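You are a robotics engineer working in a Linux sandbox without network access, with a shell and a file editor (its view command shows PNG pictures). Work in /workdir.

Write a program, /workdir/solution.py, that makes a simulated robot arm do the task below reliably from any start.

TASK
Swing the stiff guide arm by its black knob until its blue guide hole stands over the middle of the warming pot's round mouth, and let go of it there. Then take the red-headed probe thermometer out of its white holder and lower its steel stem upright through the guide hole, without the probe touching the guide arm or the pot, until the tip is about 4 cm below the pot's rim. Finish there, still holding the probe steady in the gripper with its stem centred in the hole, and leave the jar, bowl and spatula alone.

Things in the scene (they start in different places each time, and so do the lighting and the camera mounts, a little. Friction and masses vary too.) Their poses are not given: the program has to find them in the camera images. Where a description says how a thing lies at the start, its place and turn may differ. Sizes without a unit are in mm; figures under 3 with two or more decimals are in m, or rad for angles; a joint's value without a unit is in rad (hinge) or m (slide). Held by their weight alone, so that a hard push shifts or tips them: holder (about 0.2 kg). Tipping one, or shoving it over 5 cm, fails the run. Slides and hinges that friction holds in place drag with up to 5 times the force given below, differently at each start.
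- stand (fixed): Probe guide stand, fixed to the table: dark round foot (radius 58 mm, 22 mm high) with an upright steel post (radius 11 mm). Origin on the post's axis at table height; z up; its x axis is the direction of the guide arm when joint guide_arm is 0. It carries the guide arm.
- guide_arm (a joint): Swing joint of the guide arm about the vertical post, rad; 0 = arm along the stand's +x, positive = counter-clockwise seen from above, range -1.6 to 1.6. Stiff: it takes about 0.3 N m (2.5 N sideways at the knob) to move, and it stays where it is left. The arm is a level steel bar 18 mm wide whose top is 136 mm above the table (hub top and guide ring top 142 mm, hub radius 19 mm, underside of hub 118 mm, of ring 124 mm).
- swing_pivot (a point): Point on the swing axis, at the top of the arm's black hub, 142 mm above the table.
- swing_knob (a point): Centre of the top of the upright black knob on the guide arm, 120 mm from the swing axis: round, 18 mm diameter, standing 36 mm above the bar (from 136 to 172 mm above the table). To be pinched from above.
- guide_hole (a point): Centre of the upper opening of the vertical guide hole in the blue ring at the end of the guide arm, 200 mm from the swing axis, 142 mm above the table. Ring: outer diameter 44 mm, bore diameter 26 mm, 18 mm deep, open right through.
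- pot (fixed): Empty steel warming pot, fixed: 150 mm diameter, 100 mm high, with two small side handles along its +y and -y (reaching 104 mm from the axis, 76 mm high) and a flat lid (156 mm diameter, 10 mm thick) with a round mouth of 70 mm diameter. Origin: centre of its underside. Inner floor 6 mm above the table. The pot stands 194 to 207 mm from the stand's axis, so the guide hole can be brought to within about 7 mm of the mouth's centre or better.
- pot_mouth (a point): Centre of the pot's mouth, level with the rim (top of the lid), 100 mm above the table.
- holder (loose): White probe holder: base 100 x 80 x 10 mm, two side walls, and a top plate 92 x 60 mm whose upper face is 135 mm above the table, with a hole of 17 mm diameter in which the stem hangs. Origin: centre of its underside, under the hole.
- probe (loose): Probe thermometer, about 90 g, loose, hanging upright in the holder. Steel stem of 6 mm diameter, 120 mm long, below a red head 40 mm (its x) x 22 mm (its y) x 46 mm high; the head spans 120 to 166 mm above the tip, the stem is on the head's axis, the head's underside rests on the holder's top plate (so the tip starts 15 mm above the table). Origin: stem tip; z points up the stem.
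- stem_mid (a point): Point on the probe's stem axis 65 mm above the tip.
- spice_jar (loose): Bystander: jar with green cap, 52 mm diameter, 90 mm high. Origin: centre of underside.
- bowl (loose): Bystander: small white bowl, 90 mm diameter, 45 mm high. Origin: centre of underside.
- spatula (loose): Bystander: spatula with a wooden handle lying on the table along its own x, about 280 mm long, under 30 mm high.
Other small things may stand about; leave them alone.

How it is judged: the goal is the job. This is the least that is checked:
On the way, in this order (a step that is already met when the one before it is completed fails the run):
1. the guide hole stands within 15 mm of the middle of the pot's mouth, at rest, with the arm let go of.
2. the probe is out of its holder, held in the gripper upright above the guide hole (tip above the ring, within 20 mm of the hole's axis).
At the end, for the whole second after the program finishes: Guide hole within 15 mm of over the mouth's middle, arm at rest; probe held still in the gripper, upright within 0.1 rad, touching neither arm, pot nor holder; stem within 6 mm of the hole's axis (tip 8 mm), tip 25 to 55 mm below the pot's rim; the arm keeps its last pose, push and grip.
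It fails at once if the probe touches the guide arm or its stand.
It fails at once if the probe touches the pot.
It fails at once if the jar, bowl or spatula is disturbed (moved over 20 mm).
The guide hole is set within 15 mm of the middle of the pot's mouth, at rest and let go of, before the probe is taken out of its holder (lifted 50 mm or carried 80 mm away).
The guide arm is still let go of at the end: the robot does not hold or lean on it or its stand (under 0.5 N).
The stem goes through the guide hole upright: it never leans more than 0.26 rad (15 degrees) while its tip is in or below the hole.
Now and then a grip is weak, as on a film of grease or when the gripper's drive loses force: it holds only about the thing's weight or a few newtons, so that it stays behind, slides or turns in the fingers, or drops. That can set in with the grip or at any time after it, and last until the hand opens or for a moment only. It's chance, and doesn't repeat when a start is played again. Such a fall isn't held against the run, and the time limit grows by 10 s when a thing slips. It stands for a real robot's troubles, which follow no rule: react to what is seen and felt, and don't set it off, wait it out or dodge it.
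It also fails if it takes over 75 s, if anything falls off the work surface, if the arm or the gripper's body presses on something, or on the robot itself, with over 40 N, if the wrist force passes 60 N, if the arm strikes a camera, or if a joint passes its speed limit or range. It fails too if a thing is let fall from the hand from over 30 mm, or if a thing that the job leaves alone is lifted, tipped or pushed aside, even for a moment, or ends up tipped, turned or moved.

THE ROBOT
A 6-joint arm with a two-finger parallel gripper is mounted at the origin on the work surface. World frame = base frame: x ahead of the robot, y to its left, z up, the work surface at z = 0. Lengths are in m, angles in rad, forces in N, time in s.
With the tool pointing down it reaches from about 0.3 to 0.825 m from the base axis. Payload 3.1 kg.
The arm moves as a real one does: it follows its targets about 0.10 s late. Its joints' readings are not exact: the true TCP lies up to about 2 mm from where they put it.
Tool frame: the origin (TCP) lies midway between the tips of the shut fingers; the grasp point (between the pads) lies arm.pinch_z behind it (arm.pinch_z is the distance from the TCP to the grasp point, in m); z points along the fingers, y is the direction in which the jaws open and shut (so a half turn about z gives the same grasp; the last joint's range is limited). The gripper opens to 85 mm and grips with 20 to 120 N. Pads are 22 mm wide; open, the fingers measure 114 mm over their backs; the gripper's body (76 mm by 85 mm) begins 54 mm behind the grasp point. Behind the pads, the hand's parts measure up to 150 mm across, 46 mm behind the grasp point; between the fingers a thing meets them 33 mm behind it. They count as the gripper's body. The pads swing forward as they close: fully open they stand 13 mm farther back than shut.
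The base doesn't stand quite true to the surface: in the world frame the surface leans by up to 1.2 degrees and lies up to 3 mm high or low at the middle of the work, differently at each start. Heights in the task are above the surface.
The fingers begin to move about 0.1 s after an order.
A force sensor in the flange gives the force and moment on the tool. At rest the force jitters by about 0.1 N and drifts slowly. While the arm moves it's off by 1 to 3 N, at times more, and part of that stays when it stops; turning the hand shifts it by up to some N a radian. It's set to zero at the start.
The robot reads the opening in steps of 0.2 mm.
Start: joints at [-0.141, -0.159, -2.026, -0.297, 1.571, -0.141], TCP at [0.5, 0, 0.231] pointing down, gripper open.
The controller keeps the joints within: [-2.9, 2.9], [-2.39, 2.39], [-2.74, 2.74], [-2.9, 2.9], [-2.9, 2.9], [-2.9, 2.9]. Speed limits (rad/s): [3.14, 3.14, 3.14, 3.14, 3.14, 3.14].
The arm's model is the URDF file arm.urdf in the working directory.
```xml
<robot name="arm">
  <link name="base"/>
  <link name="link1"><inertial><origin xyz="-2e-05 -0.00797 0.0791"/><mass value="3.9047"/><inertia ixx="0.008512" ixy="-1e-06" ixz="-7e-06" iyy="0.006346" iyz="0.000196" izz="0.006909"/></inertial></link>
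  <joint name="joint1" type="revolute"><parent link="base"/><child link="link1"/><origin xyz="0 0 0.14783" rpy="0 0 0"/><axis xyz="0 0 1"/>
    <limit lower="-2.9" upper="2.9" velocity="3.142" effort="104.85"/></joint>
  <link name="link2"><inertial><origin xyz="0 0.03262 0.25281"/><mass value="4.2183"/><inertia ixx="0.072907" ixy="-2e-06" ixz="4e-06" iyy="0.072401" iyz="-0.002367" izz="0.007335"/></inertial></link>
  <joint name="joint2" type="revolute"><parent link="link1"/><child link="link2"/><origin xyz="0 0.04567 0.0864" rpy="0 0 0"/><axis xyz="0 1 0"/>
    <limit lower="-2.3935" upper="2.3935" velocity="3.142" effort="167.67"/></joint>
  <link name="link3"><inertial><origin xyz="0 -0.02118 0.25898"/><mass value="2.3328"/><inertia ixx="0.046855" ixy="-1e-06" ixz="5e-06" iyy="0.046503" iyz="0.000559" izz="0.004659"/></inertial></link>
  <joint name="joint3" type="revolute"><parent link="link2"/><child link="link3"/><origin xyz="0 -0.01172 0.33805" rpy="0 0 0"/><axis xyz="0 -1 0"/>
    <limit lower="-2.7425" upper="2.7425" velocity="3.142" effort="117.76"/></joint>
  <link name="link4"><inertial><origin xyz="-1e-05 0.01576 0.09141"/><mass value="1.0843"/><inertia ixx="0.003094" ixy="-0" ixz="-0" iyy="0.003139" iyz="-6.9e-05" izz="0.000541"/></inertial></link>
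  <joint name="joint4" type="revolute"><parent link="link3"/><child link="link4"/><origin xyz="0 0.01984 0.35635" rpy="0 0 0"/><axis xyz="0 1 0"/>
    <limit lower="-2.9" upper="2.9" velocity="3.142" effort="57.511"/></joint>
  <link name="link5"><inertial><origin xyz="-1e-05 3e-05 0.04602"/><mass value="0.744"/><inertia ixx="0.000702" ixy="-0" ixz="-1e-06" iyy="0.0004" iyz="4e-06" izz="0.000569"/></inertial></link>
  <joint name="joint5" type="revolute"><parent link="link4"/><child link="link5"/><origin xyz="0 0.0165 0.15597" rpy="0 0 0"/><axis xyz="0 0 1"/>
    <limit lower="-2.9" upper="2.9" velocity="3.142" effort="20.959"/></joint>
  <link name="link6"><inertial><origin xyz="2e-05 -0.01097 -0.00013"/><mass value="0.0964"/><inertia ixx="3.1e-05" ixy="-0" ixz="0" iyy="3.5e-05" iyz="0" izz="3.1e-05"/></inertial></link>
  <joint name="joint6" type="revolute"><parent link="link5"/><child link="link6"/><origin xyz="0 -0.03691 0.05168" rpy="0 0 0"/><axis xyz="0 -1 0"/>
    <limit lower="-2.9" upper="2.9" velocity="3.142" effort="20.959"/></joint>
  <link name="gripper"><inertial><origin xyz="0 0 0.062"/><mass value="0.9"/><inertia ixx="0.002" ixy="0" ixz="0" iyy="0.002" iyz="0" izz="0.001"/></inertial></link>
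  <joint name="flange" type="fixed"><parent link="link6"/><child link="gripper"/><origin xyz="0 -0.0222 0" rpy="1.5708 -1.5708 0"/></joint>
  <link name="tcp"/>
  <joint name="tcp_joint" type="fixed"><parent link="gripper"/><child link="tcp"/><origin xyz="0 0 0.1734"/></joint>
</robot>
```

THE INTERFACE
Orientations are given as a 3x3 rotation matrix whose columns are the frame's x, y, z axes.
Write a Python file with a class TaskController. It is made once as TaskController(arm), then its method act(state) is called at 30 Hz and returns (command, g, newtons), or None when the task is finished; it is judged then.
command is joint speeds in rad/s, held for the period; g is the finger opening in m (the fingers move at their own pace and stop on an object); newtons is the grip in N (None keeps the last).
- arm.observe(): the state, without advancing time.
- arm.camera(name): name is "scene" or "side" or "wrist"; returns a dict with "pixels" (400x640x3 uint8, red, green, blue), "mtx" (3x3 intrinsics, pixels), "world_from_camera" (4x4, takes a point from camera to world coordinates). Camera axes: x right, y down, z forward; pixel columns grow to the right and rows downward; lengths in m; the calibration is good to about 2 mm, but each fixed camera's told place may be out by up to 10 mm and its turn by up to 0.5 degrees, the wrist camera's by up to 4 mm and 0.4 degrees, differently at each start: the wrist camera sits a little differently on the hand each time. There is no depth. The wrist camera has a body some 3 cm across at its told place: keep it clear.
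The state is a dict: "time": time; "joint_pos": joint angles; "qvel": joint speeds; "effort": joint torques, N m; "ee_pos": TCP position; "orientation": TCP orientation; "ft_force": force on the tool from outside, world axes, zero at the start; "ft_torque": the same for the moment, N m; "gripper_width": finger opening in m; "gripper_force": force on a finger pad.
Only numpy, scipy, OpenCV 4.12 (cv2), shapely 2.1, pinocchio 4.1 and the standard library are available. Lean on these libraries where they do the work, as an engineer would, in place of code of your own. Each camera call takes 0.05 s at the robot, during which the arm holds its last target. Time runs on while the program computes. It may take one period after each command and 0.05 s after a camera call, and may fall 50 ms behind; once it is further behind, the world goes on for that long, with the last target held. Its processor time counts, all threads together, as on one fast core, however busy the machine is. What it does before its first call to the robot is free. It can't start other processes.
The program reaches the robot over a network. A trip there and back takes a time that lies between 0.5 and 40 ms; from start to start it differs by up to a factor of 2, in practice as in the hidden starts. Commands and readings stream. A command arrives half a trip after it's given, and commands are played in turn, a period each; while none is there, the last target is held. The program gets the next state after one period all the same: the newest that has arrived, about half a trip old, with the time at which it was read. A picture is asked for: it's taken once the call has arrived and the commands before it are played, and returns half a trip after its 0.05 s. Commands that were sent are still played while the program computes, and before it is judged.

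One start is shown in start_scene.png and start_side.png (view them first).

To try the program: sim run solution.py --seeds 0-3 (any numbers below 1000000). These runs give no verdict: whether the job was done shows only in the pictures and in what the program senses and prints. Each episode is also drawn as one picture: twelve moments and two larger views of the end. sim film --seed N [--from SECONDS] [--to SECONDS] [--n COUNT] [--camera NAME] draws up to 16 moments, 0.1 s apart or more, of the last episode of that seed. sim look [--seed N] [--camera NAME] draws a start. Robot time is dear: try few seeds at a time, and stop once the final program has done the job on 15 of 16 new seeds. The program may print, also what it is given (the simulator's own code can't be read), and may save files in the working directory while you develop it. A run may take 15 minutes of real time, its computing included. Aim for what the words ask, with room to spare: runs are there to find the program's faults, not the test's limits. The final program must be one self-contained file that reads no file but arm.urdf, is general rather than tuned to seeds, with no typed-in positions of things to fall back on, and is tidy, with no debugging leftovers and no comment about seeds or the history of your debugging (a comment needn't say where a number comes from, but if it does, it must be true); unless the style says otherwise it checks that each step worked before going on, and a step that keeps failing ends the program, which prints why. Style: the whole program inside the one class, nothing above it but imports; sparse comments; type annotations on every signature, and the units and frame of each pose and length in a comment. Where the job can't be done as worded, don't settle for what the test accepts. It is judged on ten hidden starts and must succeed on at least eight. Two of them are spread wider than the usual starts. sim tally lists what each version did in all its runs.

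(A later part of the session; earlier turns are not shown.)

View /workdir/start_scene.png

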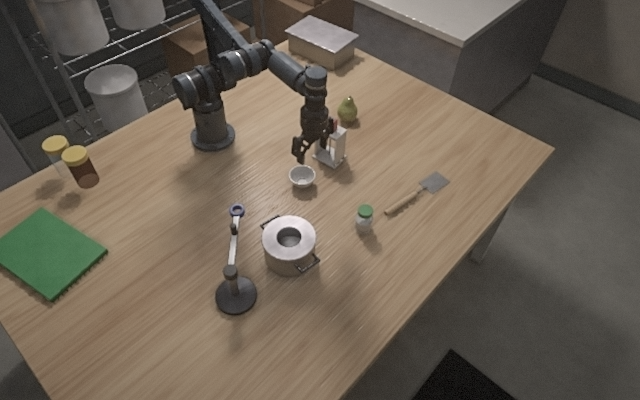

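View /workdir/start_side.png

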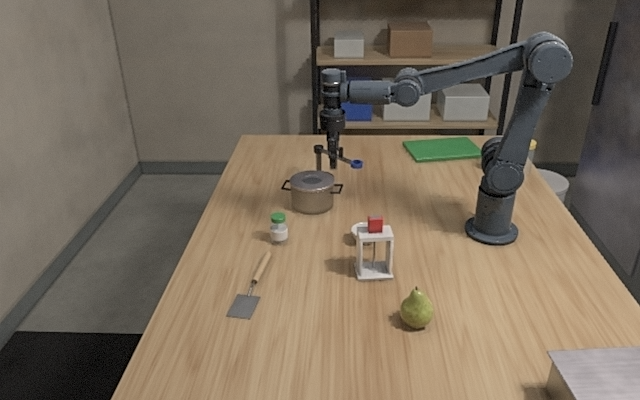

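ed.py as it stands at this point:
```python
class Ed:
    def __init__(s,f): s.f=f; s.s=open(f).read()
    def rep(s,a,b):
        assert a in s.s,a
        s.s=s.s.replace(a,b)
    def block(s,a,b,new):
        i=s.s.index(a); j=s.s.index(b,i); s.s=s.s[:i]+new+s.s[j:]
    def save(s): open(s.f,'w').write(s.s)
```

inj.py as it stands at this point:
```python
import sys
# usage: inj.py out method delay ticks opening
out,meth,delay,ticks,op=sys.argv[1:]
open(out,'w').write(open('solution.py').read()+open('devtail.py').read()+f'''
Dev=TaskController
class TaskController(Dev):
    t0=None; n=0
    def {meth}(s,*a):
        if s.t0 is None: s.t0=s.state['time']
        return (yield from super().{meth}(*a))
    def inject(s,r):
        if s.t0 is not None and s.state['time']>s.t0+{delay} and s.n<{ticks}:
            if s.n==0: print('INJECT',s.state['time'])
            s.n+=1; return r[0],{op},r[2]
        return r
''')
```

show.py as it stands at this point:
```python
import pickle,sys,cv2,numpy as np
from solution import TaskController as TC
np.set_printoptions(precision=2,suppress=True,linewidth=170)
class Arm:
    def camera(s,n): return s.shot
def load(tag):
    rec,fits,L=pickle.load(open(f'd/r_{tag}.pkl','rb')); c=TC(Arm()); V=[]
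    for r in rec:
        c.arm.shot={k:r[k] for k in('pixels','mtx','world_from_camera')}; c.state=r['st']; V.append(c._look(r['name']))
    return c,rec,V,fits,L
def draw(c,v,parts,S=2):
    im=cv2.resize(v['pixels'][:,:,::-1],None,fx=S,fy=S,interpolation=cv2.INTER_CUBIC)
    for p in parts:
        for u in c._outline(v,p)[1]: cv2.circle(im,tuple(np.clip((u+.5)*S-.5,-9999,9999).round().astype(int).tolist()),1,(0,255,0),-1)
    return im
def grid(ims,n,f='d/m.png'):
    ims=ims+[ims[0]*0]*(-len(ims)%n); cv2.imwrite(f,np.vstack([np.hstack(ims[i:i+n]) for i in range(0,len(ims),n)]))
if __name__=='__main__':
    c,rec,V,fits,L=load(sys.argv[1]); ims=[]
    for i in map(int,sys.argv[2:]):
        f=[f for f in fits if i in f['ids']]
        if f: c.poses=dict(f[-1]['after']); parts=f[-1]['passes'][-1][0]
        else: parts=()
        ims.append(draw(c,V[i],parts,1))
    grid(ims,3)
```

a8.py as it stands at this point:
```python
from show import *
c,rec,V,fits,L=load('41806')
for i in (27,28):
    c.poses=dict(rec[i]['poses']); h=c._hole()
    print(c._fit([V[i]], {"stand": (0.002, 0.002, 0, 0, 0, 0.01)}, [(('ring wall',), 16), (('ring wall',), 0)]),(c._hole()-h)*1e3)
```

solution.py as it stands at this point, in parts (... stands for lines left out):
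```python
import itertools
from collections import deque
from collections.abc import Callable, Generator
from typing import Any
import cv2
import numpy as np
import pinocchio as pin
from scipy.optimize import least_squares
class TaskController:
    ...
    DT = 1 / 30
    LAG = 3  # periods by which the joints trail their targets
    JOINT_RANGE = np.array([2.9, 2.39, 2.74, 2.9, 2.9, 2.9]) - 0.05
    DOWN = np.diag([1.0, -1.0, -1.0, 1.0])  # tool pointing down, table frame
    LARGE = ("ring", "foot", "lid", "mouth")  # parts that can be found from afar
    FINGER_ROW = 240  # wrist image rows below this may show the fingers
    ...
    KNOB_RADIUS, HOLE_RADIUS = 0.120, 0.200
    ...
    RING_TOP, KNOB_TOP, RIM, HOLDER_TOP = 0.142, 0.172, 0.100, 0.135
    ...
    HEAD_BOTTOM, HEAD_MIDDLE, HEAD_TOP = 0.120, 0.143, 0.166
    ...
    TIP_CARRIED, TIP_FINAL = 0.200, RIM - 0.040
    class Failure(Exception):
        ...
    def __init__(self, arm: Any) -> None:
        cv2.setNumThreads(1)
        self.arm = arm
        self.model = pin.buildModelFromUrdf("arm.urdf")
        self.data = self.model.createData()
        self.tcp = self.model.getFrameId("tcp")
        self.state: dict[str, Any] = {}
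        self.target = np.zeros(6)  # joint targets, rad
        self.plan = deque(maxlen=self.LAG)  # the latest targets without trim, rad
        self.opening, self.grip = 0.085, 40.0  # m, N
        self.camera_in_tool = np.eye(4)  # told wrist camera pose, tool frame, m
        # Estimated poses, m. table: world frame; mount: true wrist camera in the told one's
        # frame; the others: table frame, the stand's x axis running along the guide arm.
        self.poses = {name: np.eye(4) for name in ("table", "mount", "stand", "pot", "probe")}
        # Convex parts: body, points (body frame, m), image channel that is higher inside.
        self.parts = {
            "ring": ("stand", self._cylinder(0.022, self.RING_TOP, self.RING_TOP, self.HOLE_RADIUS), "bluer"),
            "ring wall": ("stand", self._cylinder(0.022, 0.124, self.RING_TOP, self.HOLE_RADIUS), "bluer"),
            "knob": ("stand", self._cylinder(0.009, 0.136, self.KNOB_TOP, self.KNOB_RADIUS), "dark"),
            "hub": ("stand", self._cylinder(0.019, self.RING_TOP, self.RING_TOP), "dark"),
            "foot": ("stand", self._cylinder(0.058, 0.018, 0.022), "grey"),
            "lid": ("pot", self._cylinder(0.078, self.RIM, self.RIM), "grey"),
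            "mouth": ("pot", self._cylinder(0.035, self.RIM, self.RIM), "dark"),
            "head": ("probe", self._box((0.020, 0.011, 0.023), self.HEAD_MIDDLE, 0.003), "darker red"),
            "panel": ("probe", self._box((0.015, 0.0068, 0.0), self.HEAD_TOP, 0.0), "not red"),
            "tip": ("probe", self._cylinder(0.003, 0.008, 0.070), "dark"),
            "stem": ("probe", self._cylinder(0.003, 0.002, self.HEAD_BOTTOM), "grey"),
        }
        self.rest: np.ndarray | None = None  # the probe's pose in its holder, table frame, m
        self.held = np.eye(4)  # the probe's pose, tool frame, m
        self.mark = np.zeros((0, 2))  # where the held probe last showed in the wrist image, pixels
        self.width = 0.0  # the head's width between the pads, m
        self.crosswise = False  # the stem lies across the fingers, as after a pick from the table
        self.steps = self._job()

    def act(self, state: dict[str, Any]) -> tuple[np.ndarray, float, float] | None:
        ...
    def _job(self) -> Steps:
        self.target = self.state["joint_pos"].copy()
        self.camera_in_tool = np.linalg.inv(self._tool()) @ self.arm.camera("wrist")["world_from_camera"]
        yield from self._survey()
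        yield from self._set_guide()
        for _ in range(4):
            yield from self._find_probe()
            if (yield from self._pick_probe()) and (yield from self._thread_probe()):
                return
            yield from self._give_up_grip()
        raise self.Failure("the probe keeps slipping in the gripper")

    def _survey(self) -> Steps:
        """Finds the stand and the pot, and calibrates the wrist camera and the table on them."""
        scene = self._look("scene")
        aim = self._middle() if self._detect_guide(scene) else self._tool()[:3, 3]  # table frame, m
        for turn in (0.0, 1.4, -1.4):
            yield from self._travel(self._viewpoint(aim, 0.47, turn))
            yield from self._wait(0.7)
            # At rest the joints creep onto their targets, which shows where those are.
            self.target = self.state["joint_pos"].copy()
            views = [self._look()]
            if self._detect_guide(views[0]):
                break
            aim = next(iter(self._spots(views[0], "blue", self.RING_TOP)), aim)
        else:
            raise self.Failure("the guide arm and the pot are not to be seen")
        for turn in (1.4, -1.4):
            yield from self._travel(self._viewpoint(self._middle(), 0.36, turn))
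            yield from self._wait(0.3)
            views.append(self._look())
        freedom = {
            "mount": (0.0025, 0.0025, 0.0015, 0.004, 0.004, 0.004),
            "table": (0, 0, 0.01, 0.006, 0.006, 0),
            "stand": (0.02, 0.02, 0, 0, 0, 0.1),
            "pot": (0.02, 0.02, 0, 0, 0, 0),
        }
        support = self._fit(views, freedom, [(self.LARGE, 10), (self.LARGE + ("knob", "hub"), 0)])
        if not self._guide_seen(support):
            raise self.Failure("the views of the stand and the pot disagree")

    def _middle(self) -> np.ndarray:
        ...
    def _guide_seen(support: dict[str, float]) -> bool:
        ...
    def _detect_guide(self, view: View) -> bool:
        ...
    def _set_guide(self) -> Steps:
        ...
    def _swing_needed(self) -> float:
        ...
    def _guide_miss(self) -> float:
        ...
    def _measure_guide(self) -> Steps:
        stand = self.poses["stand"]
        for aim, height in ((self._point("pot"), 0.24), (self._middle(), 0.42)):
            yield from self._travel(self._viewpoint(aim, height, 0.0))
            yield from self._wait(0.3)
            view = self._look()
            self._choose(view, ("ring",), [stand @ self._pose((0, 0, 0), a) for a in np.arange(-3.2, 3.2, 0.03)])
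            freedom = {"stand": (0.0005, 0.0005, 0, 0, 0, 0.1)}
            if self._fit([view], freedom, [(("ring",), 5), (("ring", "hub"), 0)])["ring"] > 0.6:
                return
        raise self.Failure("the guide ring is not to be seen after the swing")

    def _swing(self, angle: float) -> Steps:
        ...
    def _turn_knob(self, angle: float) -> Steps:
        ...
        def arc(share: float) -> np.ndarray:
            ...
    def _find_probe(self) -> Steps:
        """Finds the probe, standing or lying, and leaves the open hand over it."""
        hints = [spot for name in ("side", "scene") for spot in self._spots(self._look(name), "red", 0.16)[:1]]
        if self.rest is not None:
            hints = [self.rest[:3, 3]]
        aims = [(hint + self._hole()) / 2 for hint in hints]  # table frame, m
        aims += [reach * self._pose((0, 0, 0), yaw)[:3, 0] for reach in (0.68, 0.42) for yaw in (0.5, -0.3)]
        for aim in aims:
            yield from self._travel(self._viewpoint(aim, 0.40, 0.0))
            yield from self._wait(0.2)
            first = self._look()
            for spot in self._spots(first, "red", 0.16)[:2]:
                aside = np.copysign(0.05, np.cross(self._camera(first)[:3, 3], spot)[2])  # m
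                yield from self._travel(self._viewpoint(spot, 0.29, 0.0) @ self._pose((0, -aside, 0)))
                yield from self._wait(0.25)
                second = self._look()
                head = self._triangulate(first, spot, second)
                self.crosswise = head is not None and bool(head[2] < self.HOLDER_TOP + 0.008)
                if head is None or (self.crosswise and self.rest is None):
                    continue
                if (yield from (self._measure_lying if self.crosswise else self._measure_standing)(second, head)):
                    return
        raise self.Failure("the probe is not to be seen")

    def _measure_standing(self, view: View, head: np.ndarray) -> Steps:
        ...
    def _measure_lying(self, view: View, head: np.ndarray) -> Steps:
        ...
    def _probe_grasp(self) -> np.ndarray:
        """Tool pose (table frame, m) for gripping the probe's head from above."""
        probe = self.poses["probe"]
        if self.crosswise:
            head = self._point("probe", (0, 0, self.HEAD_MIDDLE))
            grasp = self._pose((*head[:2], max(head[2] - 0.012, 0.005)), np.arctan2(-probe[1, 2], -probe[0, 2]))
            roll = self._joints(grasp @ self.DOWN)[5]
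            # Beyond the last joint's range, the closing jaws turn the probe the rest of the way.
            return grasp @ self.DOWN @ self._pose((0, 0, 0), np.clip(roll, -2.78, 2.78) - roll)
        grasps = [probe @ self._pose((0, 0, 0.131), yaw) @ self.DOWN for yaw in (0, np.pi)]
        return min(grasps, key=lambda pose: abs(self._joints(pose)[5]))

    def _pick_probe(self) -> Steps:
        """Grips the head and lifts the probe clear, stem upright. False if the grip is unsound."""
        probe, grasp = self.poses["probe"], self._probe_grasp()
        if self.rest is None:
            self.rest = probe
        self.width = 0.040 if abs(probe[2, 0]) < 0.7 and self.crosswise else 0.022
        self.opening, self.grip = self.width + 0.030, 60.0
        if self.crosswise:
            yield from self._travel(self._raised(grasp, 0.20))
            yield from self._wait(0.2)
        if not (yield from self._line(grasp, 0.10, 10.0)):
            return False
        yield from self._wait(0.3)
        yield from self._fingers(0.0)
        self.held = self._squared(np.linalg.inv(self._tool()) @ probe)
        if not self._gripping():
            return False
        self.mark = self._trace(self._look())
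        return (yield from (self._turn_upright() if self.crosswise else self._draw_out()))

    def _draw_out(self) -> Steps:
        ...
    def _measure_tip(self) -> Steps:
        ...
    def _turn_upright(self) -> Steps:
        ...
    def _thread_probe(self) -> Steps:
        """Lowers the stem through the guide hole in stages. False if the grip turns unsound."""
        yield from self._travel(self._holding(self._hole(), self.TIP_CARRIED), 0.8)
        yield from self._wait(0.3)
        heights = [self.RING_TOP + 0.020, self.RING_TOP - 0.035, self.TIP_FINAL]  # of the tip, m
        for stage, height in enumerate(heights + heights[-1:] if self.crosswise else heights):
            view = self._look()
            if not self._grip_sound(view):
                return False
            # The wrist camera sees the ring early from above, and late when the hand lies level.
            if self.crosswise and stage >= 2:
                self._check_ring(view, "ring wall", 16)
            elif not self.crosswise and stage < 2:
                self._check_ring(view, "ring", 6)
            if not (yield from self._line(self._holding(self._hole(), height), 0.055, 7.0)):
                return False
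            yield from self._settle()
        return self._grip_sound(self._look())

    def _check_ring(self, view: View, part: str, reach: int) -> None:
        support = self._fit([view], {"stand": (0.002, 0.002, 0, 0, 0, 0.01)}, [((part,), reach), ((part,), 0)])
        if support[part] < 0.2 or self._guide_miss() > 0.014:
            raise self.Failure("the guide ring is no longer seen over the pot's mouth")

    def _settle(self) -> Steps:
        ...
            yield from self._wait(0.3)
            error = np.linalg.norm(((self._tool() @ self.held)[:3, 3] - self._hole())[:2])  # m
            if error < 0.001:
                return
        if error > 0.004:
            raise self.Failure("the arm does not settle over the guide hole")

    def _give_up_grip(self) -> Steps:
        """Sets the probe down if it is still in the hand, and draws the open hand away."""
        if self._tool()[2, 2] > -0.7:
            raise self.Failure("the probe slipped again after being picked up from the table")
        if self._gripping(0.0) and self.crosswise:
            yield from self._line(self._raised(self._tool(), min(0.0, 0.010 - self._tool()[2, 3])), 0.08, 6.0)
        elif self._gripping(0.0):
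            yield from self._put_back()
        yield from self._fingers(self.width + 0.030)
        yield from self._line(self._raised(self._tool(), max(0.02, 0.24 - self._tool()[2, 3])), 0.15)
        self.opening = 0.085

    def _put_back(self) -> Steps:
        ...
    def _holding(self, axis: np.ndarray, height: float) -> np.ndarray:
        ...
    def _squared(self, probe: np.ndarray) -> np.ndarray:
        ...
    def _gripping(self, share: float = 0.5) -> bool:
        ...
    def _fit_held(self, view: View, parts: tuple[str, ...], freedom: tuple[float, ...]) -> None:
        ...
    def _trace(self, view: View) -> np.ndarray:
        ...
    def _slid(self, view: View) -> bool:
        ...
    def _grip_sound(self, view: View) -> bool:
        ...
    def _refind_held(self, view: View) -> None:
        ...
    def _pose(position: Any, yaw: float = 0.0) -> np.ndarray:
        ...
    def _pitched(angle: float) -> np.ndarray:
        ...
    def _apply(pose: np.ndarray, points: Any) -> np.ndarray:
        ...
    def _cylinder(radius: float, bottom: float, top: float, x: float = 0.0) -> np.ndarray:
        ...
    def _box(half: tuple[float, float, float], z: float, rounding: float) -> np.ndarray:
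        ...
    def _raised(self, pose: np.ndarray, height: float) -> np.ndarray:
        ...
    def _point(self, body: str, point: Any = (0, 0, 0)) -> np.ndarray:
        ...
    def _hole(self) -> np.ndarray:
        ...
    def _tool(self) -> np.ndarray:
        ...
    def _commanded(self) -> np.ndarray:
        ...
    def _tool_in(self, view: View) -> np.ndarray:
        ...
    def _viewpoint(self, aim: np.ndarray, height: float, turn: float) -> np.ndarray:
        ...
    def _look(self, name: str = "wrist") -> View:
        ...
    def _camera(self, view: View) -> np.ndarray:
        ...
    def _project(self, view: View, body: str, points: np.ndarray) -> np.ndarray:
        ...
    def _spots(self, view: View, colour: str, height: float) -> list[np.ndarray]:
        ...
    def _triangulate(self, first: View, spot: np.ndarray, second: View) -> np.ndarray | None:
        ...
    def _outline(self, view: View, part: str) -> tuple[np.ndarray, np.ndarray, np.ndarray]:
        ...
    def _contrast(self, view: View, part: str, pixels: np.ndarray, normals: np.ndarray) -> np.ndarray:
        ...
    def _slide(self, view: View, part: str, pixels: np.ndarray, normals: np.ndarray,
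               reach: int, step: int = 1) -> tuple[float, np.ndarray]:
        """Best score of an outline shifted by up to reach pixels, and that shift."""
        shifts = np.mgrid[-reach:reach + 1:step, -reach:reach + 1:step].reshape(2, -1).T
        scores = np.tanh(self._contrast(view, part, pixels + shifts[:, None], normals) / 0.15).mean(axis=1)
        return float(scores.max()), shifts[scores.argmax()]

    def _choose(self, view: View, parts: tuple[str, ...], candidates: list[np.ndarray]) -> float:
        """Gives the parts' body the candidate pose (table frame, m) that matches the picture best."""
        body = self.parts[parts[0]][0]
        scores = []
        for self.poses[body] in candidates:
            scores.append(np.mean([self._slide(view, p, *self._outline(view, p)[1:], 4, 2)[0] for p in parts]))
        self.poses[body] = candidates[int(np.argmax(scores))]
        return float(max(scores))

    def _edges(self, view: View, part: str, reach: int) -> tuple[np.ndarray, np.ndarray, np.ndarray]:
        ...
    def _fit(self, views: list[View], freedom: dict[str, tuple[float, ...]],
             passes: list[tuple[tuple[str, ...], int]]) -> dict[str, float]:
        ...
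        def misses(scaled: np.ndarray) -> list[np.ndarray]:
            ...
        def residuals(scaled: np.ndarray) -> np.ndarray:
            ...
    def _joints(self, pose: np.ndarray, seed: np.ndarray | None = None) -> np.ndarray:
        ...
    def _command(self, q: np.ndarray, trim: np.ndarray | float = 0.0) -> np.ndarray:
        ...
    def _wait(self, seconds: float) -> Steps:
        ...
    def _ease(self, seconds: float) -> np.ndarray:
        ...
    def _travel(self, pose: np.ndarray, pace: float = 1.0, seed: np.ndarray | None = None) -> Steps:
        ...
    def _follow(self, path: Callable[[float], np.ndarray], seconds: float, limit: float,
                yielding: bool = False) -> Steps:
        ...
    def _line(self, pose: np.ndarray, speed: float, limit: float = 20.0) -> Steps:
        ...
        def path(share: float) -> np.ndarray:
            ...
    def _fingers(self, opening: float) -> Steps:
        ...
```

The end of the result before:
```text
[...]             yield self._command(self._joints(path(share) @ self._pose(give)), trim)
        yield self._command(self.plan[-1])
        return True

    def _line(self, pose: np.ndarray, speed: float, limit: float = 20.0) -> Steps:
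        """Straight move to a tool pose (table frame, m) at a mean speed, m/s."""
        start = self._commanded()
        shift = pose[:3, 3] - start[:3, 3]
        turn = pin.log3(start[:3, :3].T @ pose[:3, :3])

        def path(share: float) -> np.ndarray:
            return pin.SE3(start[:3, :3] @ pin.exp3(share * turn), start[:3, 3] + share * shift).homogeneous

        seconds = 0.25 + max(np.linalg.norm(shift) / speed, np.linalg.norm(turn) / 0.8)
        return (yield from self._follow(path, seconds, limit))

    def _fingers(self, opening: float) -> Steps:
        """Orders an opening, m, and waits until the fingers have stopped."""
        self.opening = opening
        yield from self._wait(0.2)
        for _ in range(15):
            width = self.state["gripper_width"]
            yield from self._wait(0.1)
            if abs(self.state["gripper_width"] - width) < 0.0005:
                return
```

```bash
cd /workdir; python3 - <<'E'
from ed import Ed
e=Ed('solution.py')
e.rep('np.clip(roll, -2.78, 2.78)','np.clip(roll, -2.68, 2.68)')
e.rep('candidates: list[np.ndarray]) -> float:','candidates: list[np.ndarray]) -> None:')
e.rep('''        for self.poses[body] in candidates:
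''','''        for candidate in candidates:
            self.poses[body] = candidate
''')
e.rep('''        return float(max(scores))
''','')
e.rep('''        hints = [spot for name in ("side", "scene") for spot in self._spots(self._look(name), "red", 0.16)[:1]]
        if self.rest is not None:
''','''        if self.rest is None:
            hints = [spot for name in ("side", "scene") for spot in self._spots(self._look(name), "red", 0.16)[:1]]
        else:
''')
e.save()
E
python3 inj.py inj_drop.py _thread_probe 0.25 12 0.035; python3 inj.py inj_ring.py _settle 0.2 12 0.035
(sim run inj_drop.py --seeds 5; sim run inj_ring.py --seeds 6) | grep -v -e "^ *[0-6]\.[0-9] fit"
```

```text
seed 5: ran (52.23 s, 0.17 s of it while the program computed)
  peaks (forces smoothed over 0.04 s; joint_speed as a share of its limit): {'wrist_N': 25.55, 'joint_speed': 0.7}
  printed:
    swing -73.8 Fmax [17.1 16.5 23.9] grip 1.0 34.0
    16.9 fit[4] ring=1.00 hub=0.69 | stand:[ 563.  -318.8    0. ][ 0.   -0.   80.89]
    miss 5.5 tangential 2.5
    tri [0.395  0.2775 0.1575]
    19.4 fit[8] head=0.98 panel=1.00 | probe:[393.9 278.5  13.1][ 0.   -0.    0.58]
    21.4 fit[8, 9, 10] head=0.93 panel=0.99 | probe:[393.8 279.2  15.8][ 0.   -0.    0.29]
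    24.2 slid[12] False px 0.09 w 21.3 F 61 held [ -1.8   0.  131. ] tip-hole [-201.7  399.5 -100.2]
    25.9 slid[13] False px 0.02 w 21.3 F 61 held [ -1.8   0.  131. ] tip-hole [-201.2  398.3   30.6]
    26.6 fit[14] head=0.73 panel=1.00 tip=0.75 | probe:[388.  277.4 200.5][-0.25 -0.29 -0.61]
    26.6 slid[14] False px 0.31 w 21.3 F 61 held [ -1.3  -0.2 130.7] tip-hole [-206.6  398.7   58.5]
    INJECT 26.8333
    GIVE UP GRIP 28.5
    tri [0.5313 0.0679 0.0196]
    31.8 fit[17] head=0.98 stem=0.98 | probe:[624.2 -40.1  12.5][  89.87    0.   -139.16]
    34.1 fit[17, 18, 19] head=0.98 stem=0.95 | probe:[624.3 -40.   13.7][  89.98    0.07 -139.19]
    38.9 slid[21] False px 0.16 w 38.8 F 64 held [140.4  -0.   -8.6] tip-hole [  28.1   80.2 -106.7]
    41.3 slid[22] False px 0.14 w 38.8 F 64 held [140.4  -0.   -8.6] tip-hole [ 28.   80.  230.2]
    41.3 fit[22] head=0.80 stem=0.77 | probe:[623.3 -40.6 370.7][  90.39    0.19 -139.5 ]
    45.1 slid[23] False px 0.72 w 38.8 F 64 held [140.2  -1.   -7.3] tip-hole [-0.3 -3.9 58.5]
    47.8 slid[24] False px 0.72 w 38.8 F 64 held [140.2  -1.   -7.3] tip-hole [-0.6 -3.5 20. ]
    50.8 slid[25] False px 0.72 w 38.8 F 64 held [140.2  -1.   -7.3] tip-hole [ -0.4  -3.6 -35.1]
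    50.8 fit[25] ring wall=0.17 | stand:[ 563.5 -322.6    0. ][ 0.   -0.   80.56]
    Stopped: the guide ring is no longer seen over the pot's mouth
    saved 61788 t 50.75
seed 5 drawn, picture: /workdir/pics/film_20_5.png
1 run
seed 6: ran (47.99 s, 0.19 s of it while the program computed)
  peaks (forces smoothed over 0.04 s; joint_speed as a share of its limit): {'wrist_N': 13.67, 'joint_speed': 0.71}
  printed:
    swing -43.5 Fmax [ 3.4  5.2 17.5] grip 4.0 33.0
    15.6 fit[4] ring=1.00 hub=0.52 | stand:[ 677.8 -192.8    0. ][ 0.   -0.   91.28]
    miss 0.8 tangential -0.0
    tri [0.519  0.2424 0.1617]
    17.8 fit[8] head=0.83 panel=1.00 | probe:[518.8 242.7  14.5][ 0.   -0.   50.48]
    19.8 fit[8, 9, 10] head=0.93 panel=1.00 | probe:[518.6 242.9  16.7][ 0.   -0.   50.59]
    22.6 slid[12] False px 0.20 w 21.3 F 60 held [  0.1  -0.  130.2] tip-hole [-155.1  236.2  -99.3]
    24.2 slid[13] False px 0.36 w 21.3 F 60 held [  0.1  -0.  130.2] tip-hole [-155.2  235.5   31.3]
    24.9 fit[14] head=0.62 panel=1.00 tip=0.66 | probe:[513.3 235.5 201.4][-0.19  0.06 50.69]
    24.9 slid[14] False px 0.18 w 21.3 F 60 held [ -1.1   0.3 129.1] tip-hole [-160.   228.4   59.3]
    26.3 slid[15] False px 0.28 w 21.3 F 60 held [ -1.1   0.3 129.1] tip-hole [ 0.3 -1.1 59. ]
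    26.3 fit[15] ring=0.98 | stand:[ 677.8 -193.1    0. ][ 0.   -0.   91.27]
    INJECT 27.6667
    27.7 slid[16] False px 0.30 w 21.3 F 60 held [ -1.1   0.3 129.1] tip-hole [ 0.  -0.9 18.7]
    27.7 fit[16] ring=0.97 | stand:[ 677.8 -193.4    0. ][ 0.   -0.   91.28]
    GIVE UP GRIP 29.4917
    tri [0.6765 0.0068 0.1741]
    32.8 fit[19] head=0.61 panel=1.00 | probe:[676.    7.1  15. ][ 0.   -0.   53.48]
    34.9 fit[19, 20, 21] head=0.67 panel=1.00 | probe:[676.7   4.4  25. ][ 0.   -0.   52.63]
    37.6 slid[23] False px 0.06 w 21.3 F 61 held [  1.    0.  129.5] tip-hole [ -0.2   0.7 -90.8]
    39.2 slid[24] False px 0.15 w 21.3 F 61 held [  1.    0.  129.5] tip-hole [-0.5 -1.9 39.7]
    40.3 fit[25] head=0.70 panel=1.00 tip=0.69 | probe:[514.7 236.2 201.8][-0.21 -0.23 52.56]
    40.3 slid[25] False px 0.06 w 21.3 F 61 held [ -0.1   0.2 130.1] tip-hole [-158.5  229.7   59.9]
    41.6 slid[26] False px 0.19 w 21.3 F 61 held [ -0.1   0.2 130.1] tip-hole [-0.1 -0.4 58.3]
    41.6 fit[26] ring=0.97 | stand:[ 677.8 -193.3    0. ][ 0.   -0.   91.28]
    43.1 slid[27] False px 0.14 w 21.3 F 61 held [ -0.1   0.2 130.1] tip-hole [-0.1 -0.2 18.6]
    43.1 fit[27] ring=0.97 | stand:[ 677.7 -193.5    0. ][ 0.  -0.  91.3]
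    44.9 slid[28] False px 0.05 w 21.3 F 61 held [ -0.1   0.2 130.1] tip-hole [  0.   -0.3 -35.9]
    46.5 slid[29] False px 0.14 w 21.3 F 61 held [ -0.1   0.2 130.1] tip-hole [  0.1   0.2 -83. ]
    saved 30133 t 46.5167
seed 6 drawn, picture: /workdir/pics/film_21_6.png
1 run
```

```bash
cd /workdir; python3 -c "
from show import *
L=load('61788')[4]
for r in L[::15]:
    if r[0]>42 or 24<r[0]<28 or 1<r[0]<3 : print(round(r[0],2),r[1:7],(r[7:13]-r[1:7])*1000)
"; python3 show.py 61788 16 17 19 20 24 25
```

View /workdir/d/m.png

```text
1.17 [-0.48 -0.07 -1.27  0.36  1.57 -0.11] [ 23.92 -14.8  -60.76 -61.31   0.11  -4.62]
1.67 [-0.49 -0.06 -1.26  0.38  1.57 -0.11] [-5.52 -1.06  0.   -6.94 -5.63 -0.44]
2.28 [-0.49 -0.06 -1.28  0.35  1.57 -0.2 ] [ 5.37 -1.5  19.29 20.07  3.63 76.37]
2.78 [-0.54 -0.05 -1.45  0.17  1.57 -0.99] [ 16.68  -3.71  60.19  57.31   3.49 240.75]
24.43 [ 0.45 -0.15 -2.19 -0.48  1.59  0.45] [-2.52  4.41 -4.75 -8.84  0.03 -0.57]
24.93 [ 0.45 -0.23 -2.08 -0.29  1.59  0.45] [ -6.31  20.96 -37.83 -60.7   -0.14   3.64]
25.43 [ 0.45 -0.27 -1.94 -0.1   1.59  0.44] [ -4.69   4.1  -30.49 -38.29  -0.34   3.64]
26.0 [ 0.45 -0.27 -1.91 -0.07  1.59  0.45] [-7.25  2.04 -3.23 -5.01  0.53 -2.59]
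26.5 [ 0.46 -0.29 -1.85  0.    1.59  0.45] [-6.22 -0.37 -0.22 -2.16  1.33 -0.53]
27.07 [ 0.29 -0.21 -1.77 -0.    1.59  0.29] [ 69.4  -42.09 -34.06   3.57   0.09  72.9 ]
27.57 [-0.08 -0.   -1.59 -0.01  1.59 -0.08] [ 95.74 -55.65 -47.11   8.38  -1.65 100.23]
42.12 [-0.11 -0.07 -1.61  0.36  0.89  0.66] [ 15.32  -8.78  -8.36 -86.55 188.3   45.24]
42.62 [-0.21 -0.03 -1.59  0.75  0.    0.45] [  21.31  -11.1   -10.91 -111.95  245.84   58.98]
43.12 [-0.31  0.01 -1.57  1.16 -0.92  0.23] [  19.05  -10.21  -10.29 -103.61  225.61   54.25]
43.62 [-0.38  0.04 -1.56  1.46 -1.58  0.07] [  9.15  -6.35  -8.5  -64.02 135.48  32.54]
44.12 [-0.41  0.04 -1.56  1.54 -1.78  0.02] [-4.95 -0.91 -5.23 -7.04  7.08  1.86]
44.62 [-0.4   0.06 -1.59  1.5  -1.76  0.02] [-13.03  -7.04  19.73  23.81  -7.98  -0.92]
45.12 [-0.4   0.06 -1.6   1.48 -1.76  0.02] [-6.8   0.17  1.17 -0.34 -0.3  -1.37]
45.69 [-0.39  0.07 -1.65  1.42 -1.75  0.02] [-7.07 -3.12 19.7  21.97 -2.31  0.26]
46.19 [-0.39  0.08 -1.69  1.37 -1.75  0.02] [-5.79  0.04  0.58 -0.01 -0.03  1.28]
46.69 [-0.39  0.08 -1.69  1.37 -1.75  0.02] [-3.88  0.43 -2.48 -3.19 -0.39  0.57]
47.19 [-0.39  0.08 -1.69  1.37 -1.75  0.02] [-5.78  0.41 -0.59 -1.28 -0.18  0.57]
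47.69 [-0.39  0.08 -1.69  1.37 -1.75  0.02] [-5.83  0.42  0.15 -0.37  0.33  0.56]
48.25 [-0.38  0.09 -1.73  1.33 -1.75  0.02] [-11.38  -7.24  23.18  22.37  -1.4   -0.14]
48.75 [-0.38  0.12 -1.79  1.24 -1.74  0.02] [-6.03 -6.4  13.65 19.89 -1.58 -0.64]
49.25 [-0.39  0.12 -1.8   1.22 -1.74  0.02] [ 0.16  0.88 -2.07 -3.17  0.23 -0.26]
49.75 [-0.39  0.12 -1.8   1.22 -1.74  0.02] [-4.7   0.93 -2.13 -3.16 -0.21 -0.26]
50.25 [-0.39  0.12 -1.8   1.22 -1.74  0.02] [-5.83  0.92 -0.47 -1.04 -0.17 -0.27]
50.75 [-0.39  0.12 -1.8   1.22 -1.74  0.02] [-5.8   0.92  0.19 -1.02  0.4   0.5 ]
```

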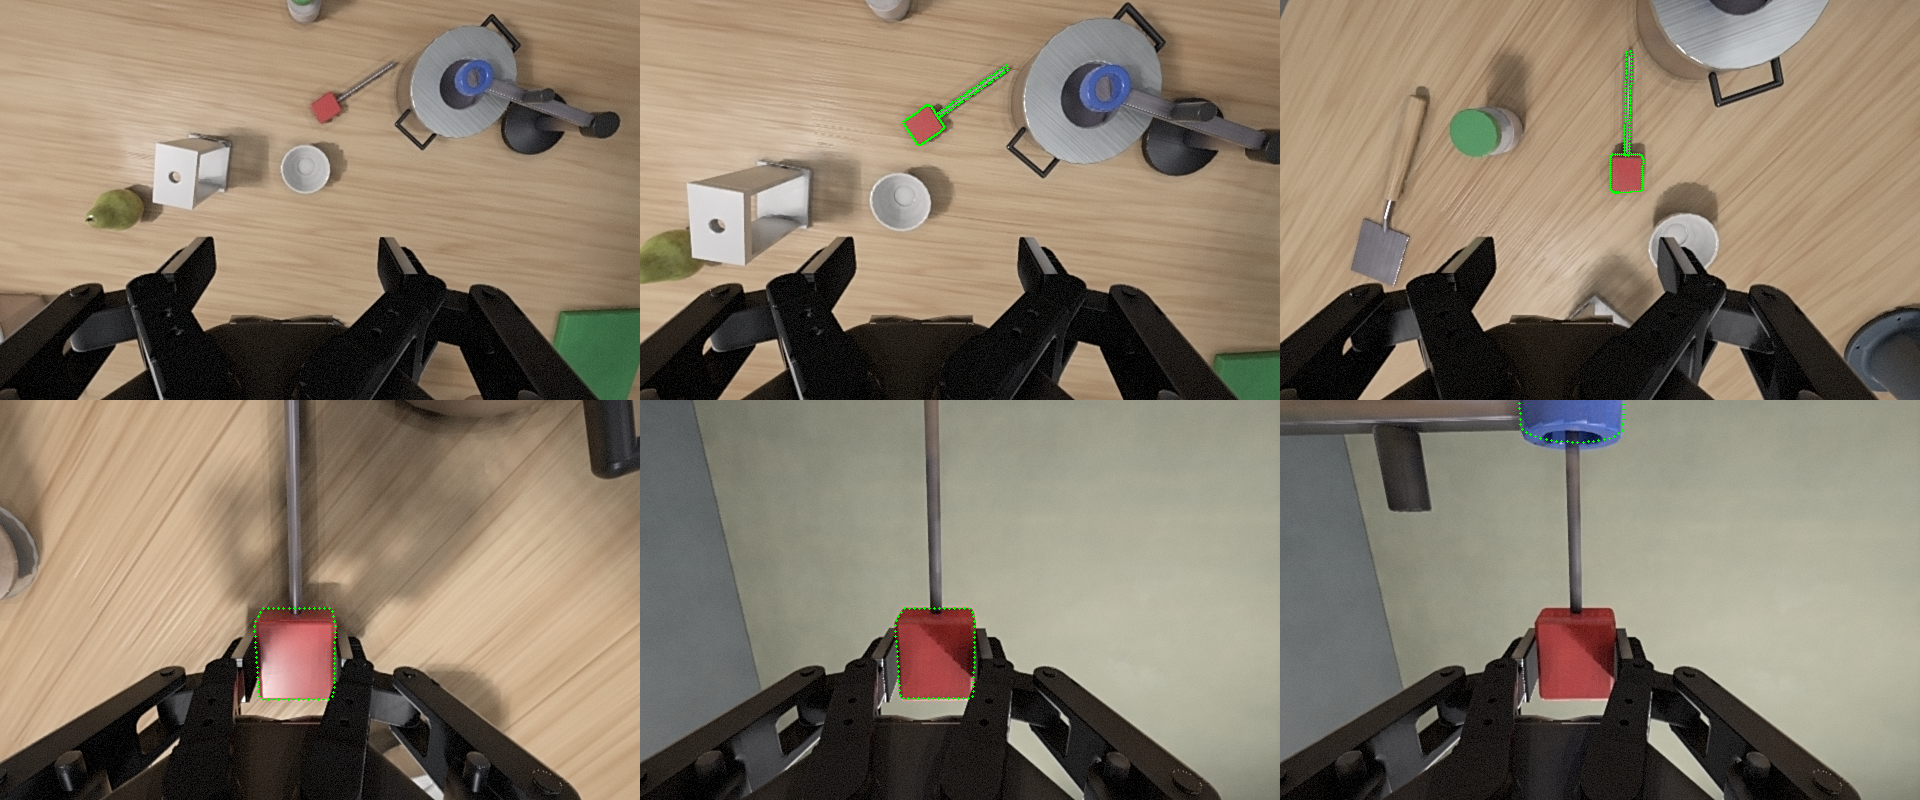

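```bash
cd /workdir; python3 - <<'E'
from ed import Ed
e=Ed('solution.py')
e.rep('''        self.target = np.zeros(6)  # joint targets, rad
''','''        self.target = np.array([-0.141, -0.159, -2.026, -0.297, 1.571, -0.141])  # joint targets, rad
''')
e.rep('''        self.target = self.state["joint_pos"].copy()
        self.camera_in_tool''','''        # Friction holds the joints slightly off their start targets; any more means another start pose.
        if np.abs(self.state["joint_pos"] - self.target).max() > 0.02:
            self.target = self.state["joint_pos"].copy()
        self.camera_in_tool''')
e.rep('''            yield from self._wait(0.7)
            # At rest the joints creep onto their targets, which shows where those are.
            self.target = self.state["joint_pos"].copy()
''','''            yield from self._wait(0.3)
''')
e.block('    def _check_ring','    def _give_up_grip','''    def _check_ring(self, view: View) -> None:
        part, reach, height = ("ring wall", 16, 0.004) if self.crosswise else ("ring", 6, 0.0)  # pixels, m
        freedom = {"stand": (0.002, 0.002, height, 0, 0, 0.01)}
        support = self._fit([view], freedom, [((part,), reach), ((part,), 0)])
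        if support[part] < (0.2 if self.crosswise else 0.4) or self._guide_miss() > 0.015:
            raise self.Failure("the guide ring is no longer seen over the pot's mouth")

    def _settle(self) -> Steps:
        """Waits for the tip to come to rest on the guide hole's axis, nudging it there if it does not."""
        goal = self.target
        for attempt in range(9):
            yield from self._wait(0.3)
            error = np.linalg.norm(((self._tool() @ self.held)[:3, 3] - self._hole())[:2])  # m
            if error < 0.001 * (1 + attempt // 2):
                return
            if attempt % 3 == 2:
                yield self._command(self.target + goal - self.state["joint_pos"])
        raise self.Failure("the arm does not settle over the guide hole")

''')
e.rep('''            if self.crosswise and stage >= 2:
                self._check_ring(view, "ring wall", 16)
            elif not self.crosswise and stage < 2:
                self._check_ring(view, "ring", 6)
''','''            if self.crosswise == (stage >= 2):
                self._check_ring(view)
''')
e.rep('0.001 * (1 + attempt // 2)','(0.001 if attempt < 2 else 0.002)')
e.save()
E
cat > a8.py <<'E'
from show import *
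for t,i in (('41806',27),('41806',28),('61788',25)):
    c,rec,V,fits,L=load(t)
    c.poses=dict(rec[i]['poses']); h=c._hole()
    print(c._fit([V[i]], {"stand": (0.002, 0.002, 0.004, 0, 0, 0.01)}, [(('ring wall',), 16), (('ring wall',), 0)]),(c._hole()-h)*1e3)
E
python3 a8.py; python3 inj.py inj_drop.py _thread_probe 0.25 12 0.035; sim run inj_drop.py --seeds 5,11 | grep -v -e "^ *[0-6]\.[0-9] fit"
```

```text
{'ring wall': np.float64(0.421875)} [ 0.34 -3.18  0.2 ]
{'ring wall': np.float64(0.875)} [ 1.77 -3.29  1.23]
{'ring wall': np.float64(0.515625)} [ 2.57 -4.29  3.24]
seed 5: ran (59.71 s, 0.23 s of it while the program computed)
  peaks (forces smoothed over 0.04 s; joint_speed as a share of its limit): {'wrist_N': 27.42, 'joint_speed': 0.7}
  printed:
    swing -73.8 Fmax [14.9  9.5 26.2] grip 31.0 34.0
    16.6 fit[4] ring=1.00 hub=0.66 | stand:[ 563.1 -318.8    0. ][ 0.   -0.   80.46]
    miss 6.4 tangential 4.0
    swing 1.2 Fmax [ 8.6  5.2 10.5] grip 3.0 33.0
    24.4 fit[5] ring=1.00 hub=0.67 | stand:[ 563.1 -318.9    0. ][ 0.   -0.   81.49]
    miss 5.0 tangential 0.5
    tri [0.3954 0.2777 0.1569]
    26.9 fit[9] head=0.98 panel=1.00 | probe:[394.1 278.8  13.4][ 0.  -0.   0.3]
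    28.9 fit[9, 10, 11] head=0.96 panel=1.00 | probe:[394.  279.4  15.6][ 0.   -0.    0.04]
    31.7 slid[13] False px 0.51 w 21.3 F 61 held [  0.5   0.  130.2] tip-hole [-199.1  400.6 -100.4]
    33.3 slid[14] False px 0.13 w 21.3 F 61 held [  0.5   0.  130.2] tip-hole [-199.2  400.5   30.6]
    34.0 fit[15] head=0.73 panel=0.98 tip=0.72 | probe:[386.4 279.6 199.6][-0.28 -0.14 -0.31]
    34.0 slid[15] False px 0.38 w 21.3 F 61 held [  1.   -0.4 130.1] tip-hole [-206.4  400.7   57.6]
    INJECT 34.2917
    GIVE UP GRIP 35.9583
    tri [0.5706 0.0697 0.0352]
    39.2 fit[18] head=1.00 stem=0.98 | probe:[667.5 -34.4  20. ][-179.95   89.83  -47.13]
    41.6 fit[18, 19, 20] head=0.75 stem=0.96 | probe:[667.8 -34.8  24.5][-175.34   89.16  -42.47]
    46.4 slid[22] False px 0.42 w 21.3 F 62 held [143.2   0.  -15. ] tip-hole [ 73.9  86.  -97.5]
    48.7 slid[23] False px 1.37 w 21.3 F 62 held [143.2   0.  -15. ] tip-hole [ 73.5  86.1 236.6]
    48.7 fit[23] head=0.69 stem=0.73 | probe:[666.9 -34.9 377.6][177.63  89.1  -49.66]
    52.6 slid[24] False px 0.92 w 21.3 F 62 held [143.5  -0.5 -14.2] tip-hole [-0.2 -0.1 57.6]
    54.0 slid[25] False px 0.83 w 21.3 F 62 held [143.5  -0.5 -14.2] tip-hole [ 0.1  0.1 19. ]
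    55.8 slid[26] False px 0.83 w 21.3 F 62 held [143.5  -0.5 -14.2] tip-hole [  0.   -0.1 -36. ]
    55.8 fit[26] ring wall=0.42 | stand:[ 563.8 -322.7    3.1][ 0.   -0.   81.14]
    57.4 slid[27] False px 0.87 w 21.3 F 62 held [143.5  -0.5 -14.2] tip-hole [ -0.1  -0.7 -86.1]
    57.4 fit[27] ring wall=0.95 | stand:[ 565.1 -323.3    4.1][ 0.   -0.   80.73]
    58.2 slid[28] False px 0.68 w 21.3 F 62 held [143.5  -0.5 -14.2] tip-hole [  0.8   0.4 -85.3]
    saved 61788 t 58.2333
seed 11: ran (65.8 s, 0.49 s of it while the program computed)
  peaks (forces smoothed over 0.04 s; joint_speed as a share of its limit): {'wrist_N': 33.22, 'joint_speed': 0.7}
  printed:
    swing -57.9 Fmax [17.9 14.1 24.5] grip 4.0 34.0
    15.6 fit[4] ring=1.00 hub=0.55 | stand:[ 521.3 -374.2    0. ][ 0.   -0.   91.43]
    miss 1.4 tangential 1.0
    tri [0.5385 0.1986 0.1562]
    18.0 fit[8] head=0.94 panel=1.00 | probe:[537.6 199.5  11.6][ 0.   -0.    5.41]
    19.8 fit[8, 9, 10] head=0.92 panel=0.95 | probe:[537.5 199.8  12.8][ 0.   -0.    5.28]
    22.6 slid[12] False px 0.05 w 21.3 F 60 held [  0.9   0.  129.5] tip-hole [  20.9  374.4 -103.3]
    24.3 slid[13] False px 0.16 w 21.3 F 60 held [  0.9   0.  129.5] tip-hole [ 21.1 372.9  27.4]
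    25.0 fit[14] head=0.73 panel=1.00 tip=0.81 | probe:[530.4 198.6 199.3][-0.26 -0.66  5.24]
    GIVE UP GRIP 24.975
    25.0 fit[15] head=0.62 panel=1.00 | probe:[529.8 198.6 197.6][-0.28 -0.31  5.33]
    26.4 fit[16] head=0.62 panel=1.00 tip=0.80 | probe:[529.4 199.4 201.2][ 0.01 -0.1   5.57]
    26.4 slid[16] False px 0.13 w 21.3 F 64 held [  1.2  -0.4 131.5] tip-hole [ 13.1 373.7  59.3]
    tri [0.5393 0.1989 0.1561]
    33.5 fit[18] head=0.91 panel=1.00 | probe:[538.3 199.7  11.3][ 0.   -0.    5.37]
    35.3 fit[18, 19, 20] head=0.90 panel=1.00 | probe:[538.1 200.1  12.7][ 0.   -0.    4.93]
    38.1 slid[22] False px 0.05 w 21.3 F 60 held [  0.9   0.  129.5] tip-hole [  21.6  374.2 -103.3]
    39.8 slid[23] False px 0.03 w 21.3 F 60 held [  0.9   0.  129.5] tip-hole [ 21.3 374.6  27.3]
    40.5 fit[24] head=0.50 panel=1.00 tip=0.81 | probe:[531.2 198.3 200.5][-0.3  -0.6   4.76]
    40.5 slid[24] False px 0.38 w 21.3 F 60 held [  2.5  -0.  128.5] tip-hole [ 14.8 372.7  58.4]
    INJECT 40.7083
    GIVE UP GRIP 42.2083
    tri [ 0.5436 -0.0159  0.0174]
    45.3 fit[27] head=1.00 stem=0.64 | probe:[613.7 108.4  11.5][ 89.67  -0.   -29.52]
    47.8 fit[27, 28, 29] head=0.98 stem=0.90 | probe:[613.9 107.5  11.7][ 89.18   0.02 -29.71]
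    52.5 slid[31] False px 0.23 w 38.8 F 64 held [143.5  -0.   -8.2] tip-hole [  97.1  282.5 -108.7]
    54.9 slid[32] False px 0.21 w 38.8 F 64 held [143.5  -0.   -8.2] tip-hole [ 97.1 281.5 230.6]
    54.9 fit[32] head=0.86 stem=0.81 | probe:[612.2 105.9 370.3][ 90.01  -0.   -30.03]
    58.7 slid[33] False px 0.80 w 38.8 F 64 held [141.8  -0.4  -6.1] tip-hole [-0.2  0.1 57.9]
    60.1 slid[34] False px 0.81 w 38.8 F 64 held [141.8  -0.4  -6.1] tip-hole [ 0.  -0.  19.1]
    61.9 slid[35] False px 0.51 w 38.8 F 64 held [141.8  -0.4  -6.1] tip-hole [  0.    0.1 -36. ]
    61.9 fit[35] ring wall=0.41 | stand:[ 520.4 -376.4    4.9][ 0.   -0.   91.71]
    63.5 slid[36] False px 0.65 w 38.8 F 64 held [141.8  -0.4  -6.1] tip-hole [ -0.4   0.1 -88.2]
    63.5 fit[36] ring wall=0.45 | stand:[ 520.2 -378.2    3.4][ 0.  -0.  91.8]
    64.3 slid[37] False px 0.81 w 38.8 F 64 held [141.8  -0.4  -6.1] tip-hole [ -0.4   0.3 -86.3]
    saved 39211 t 64.325
seed 5 drawn, picture: /workdir/pics/film_23_5.png
seed 11 drawn, picture: /workdir/pics/film_23_11.png
2 run
```

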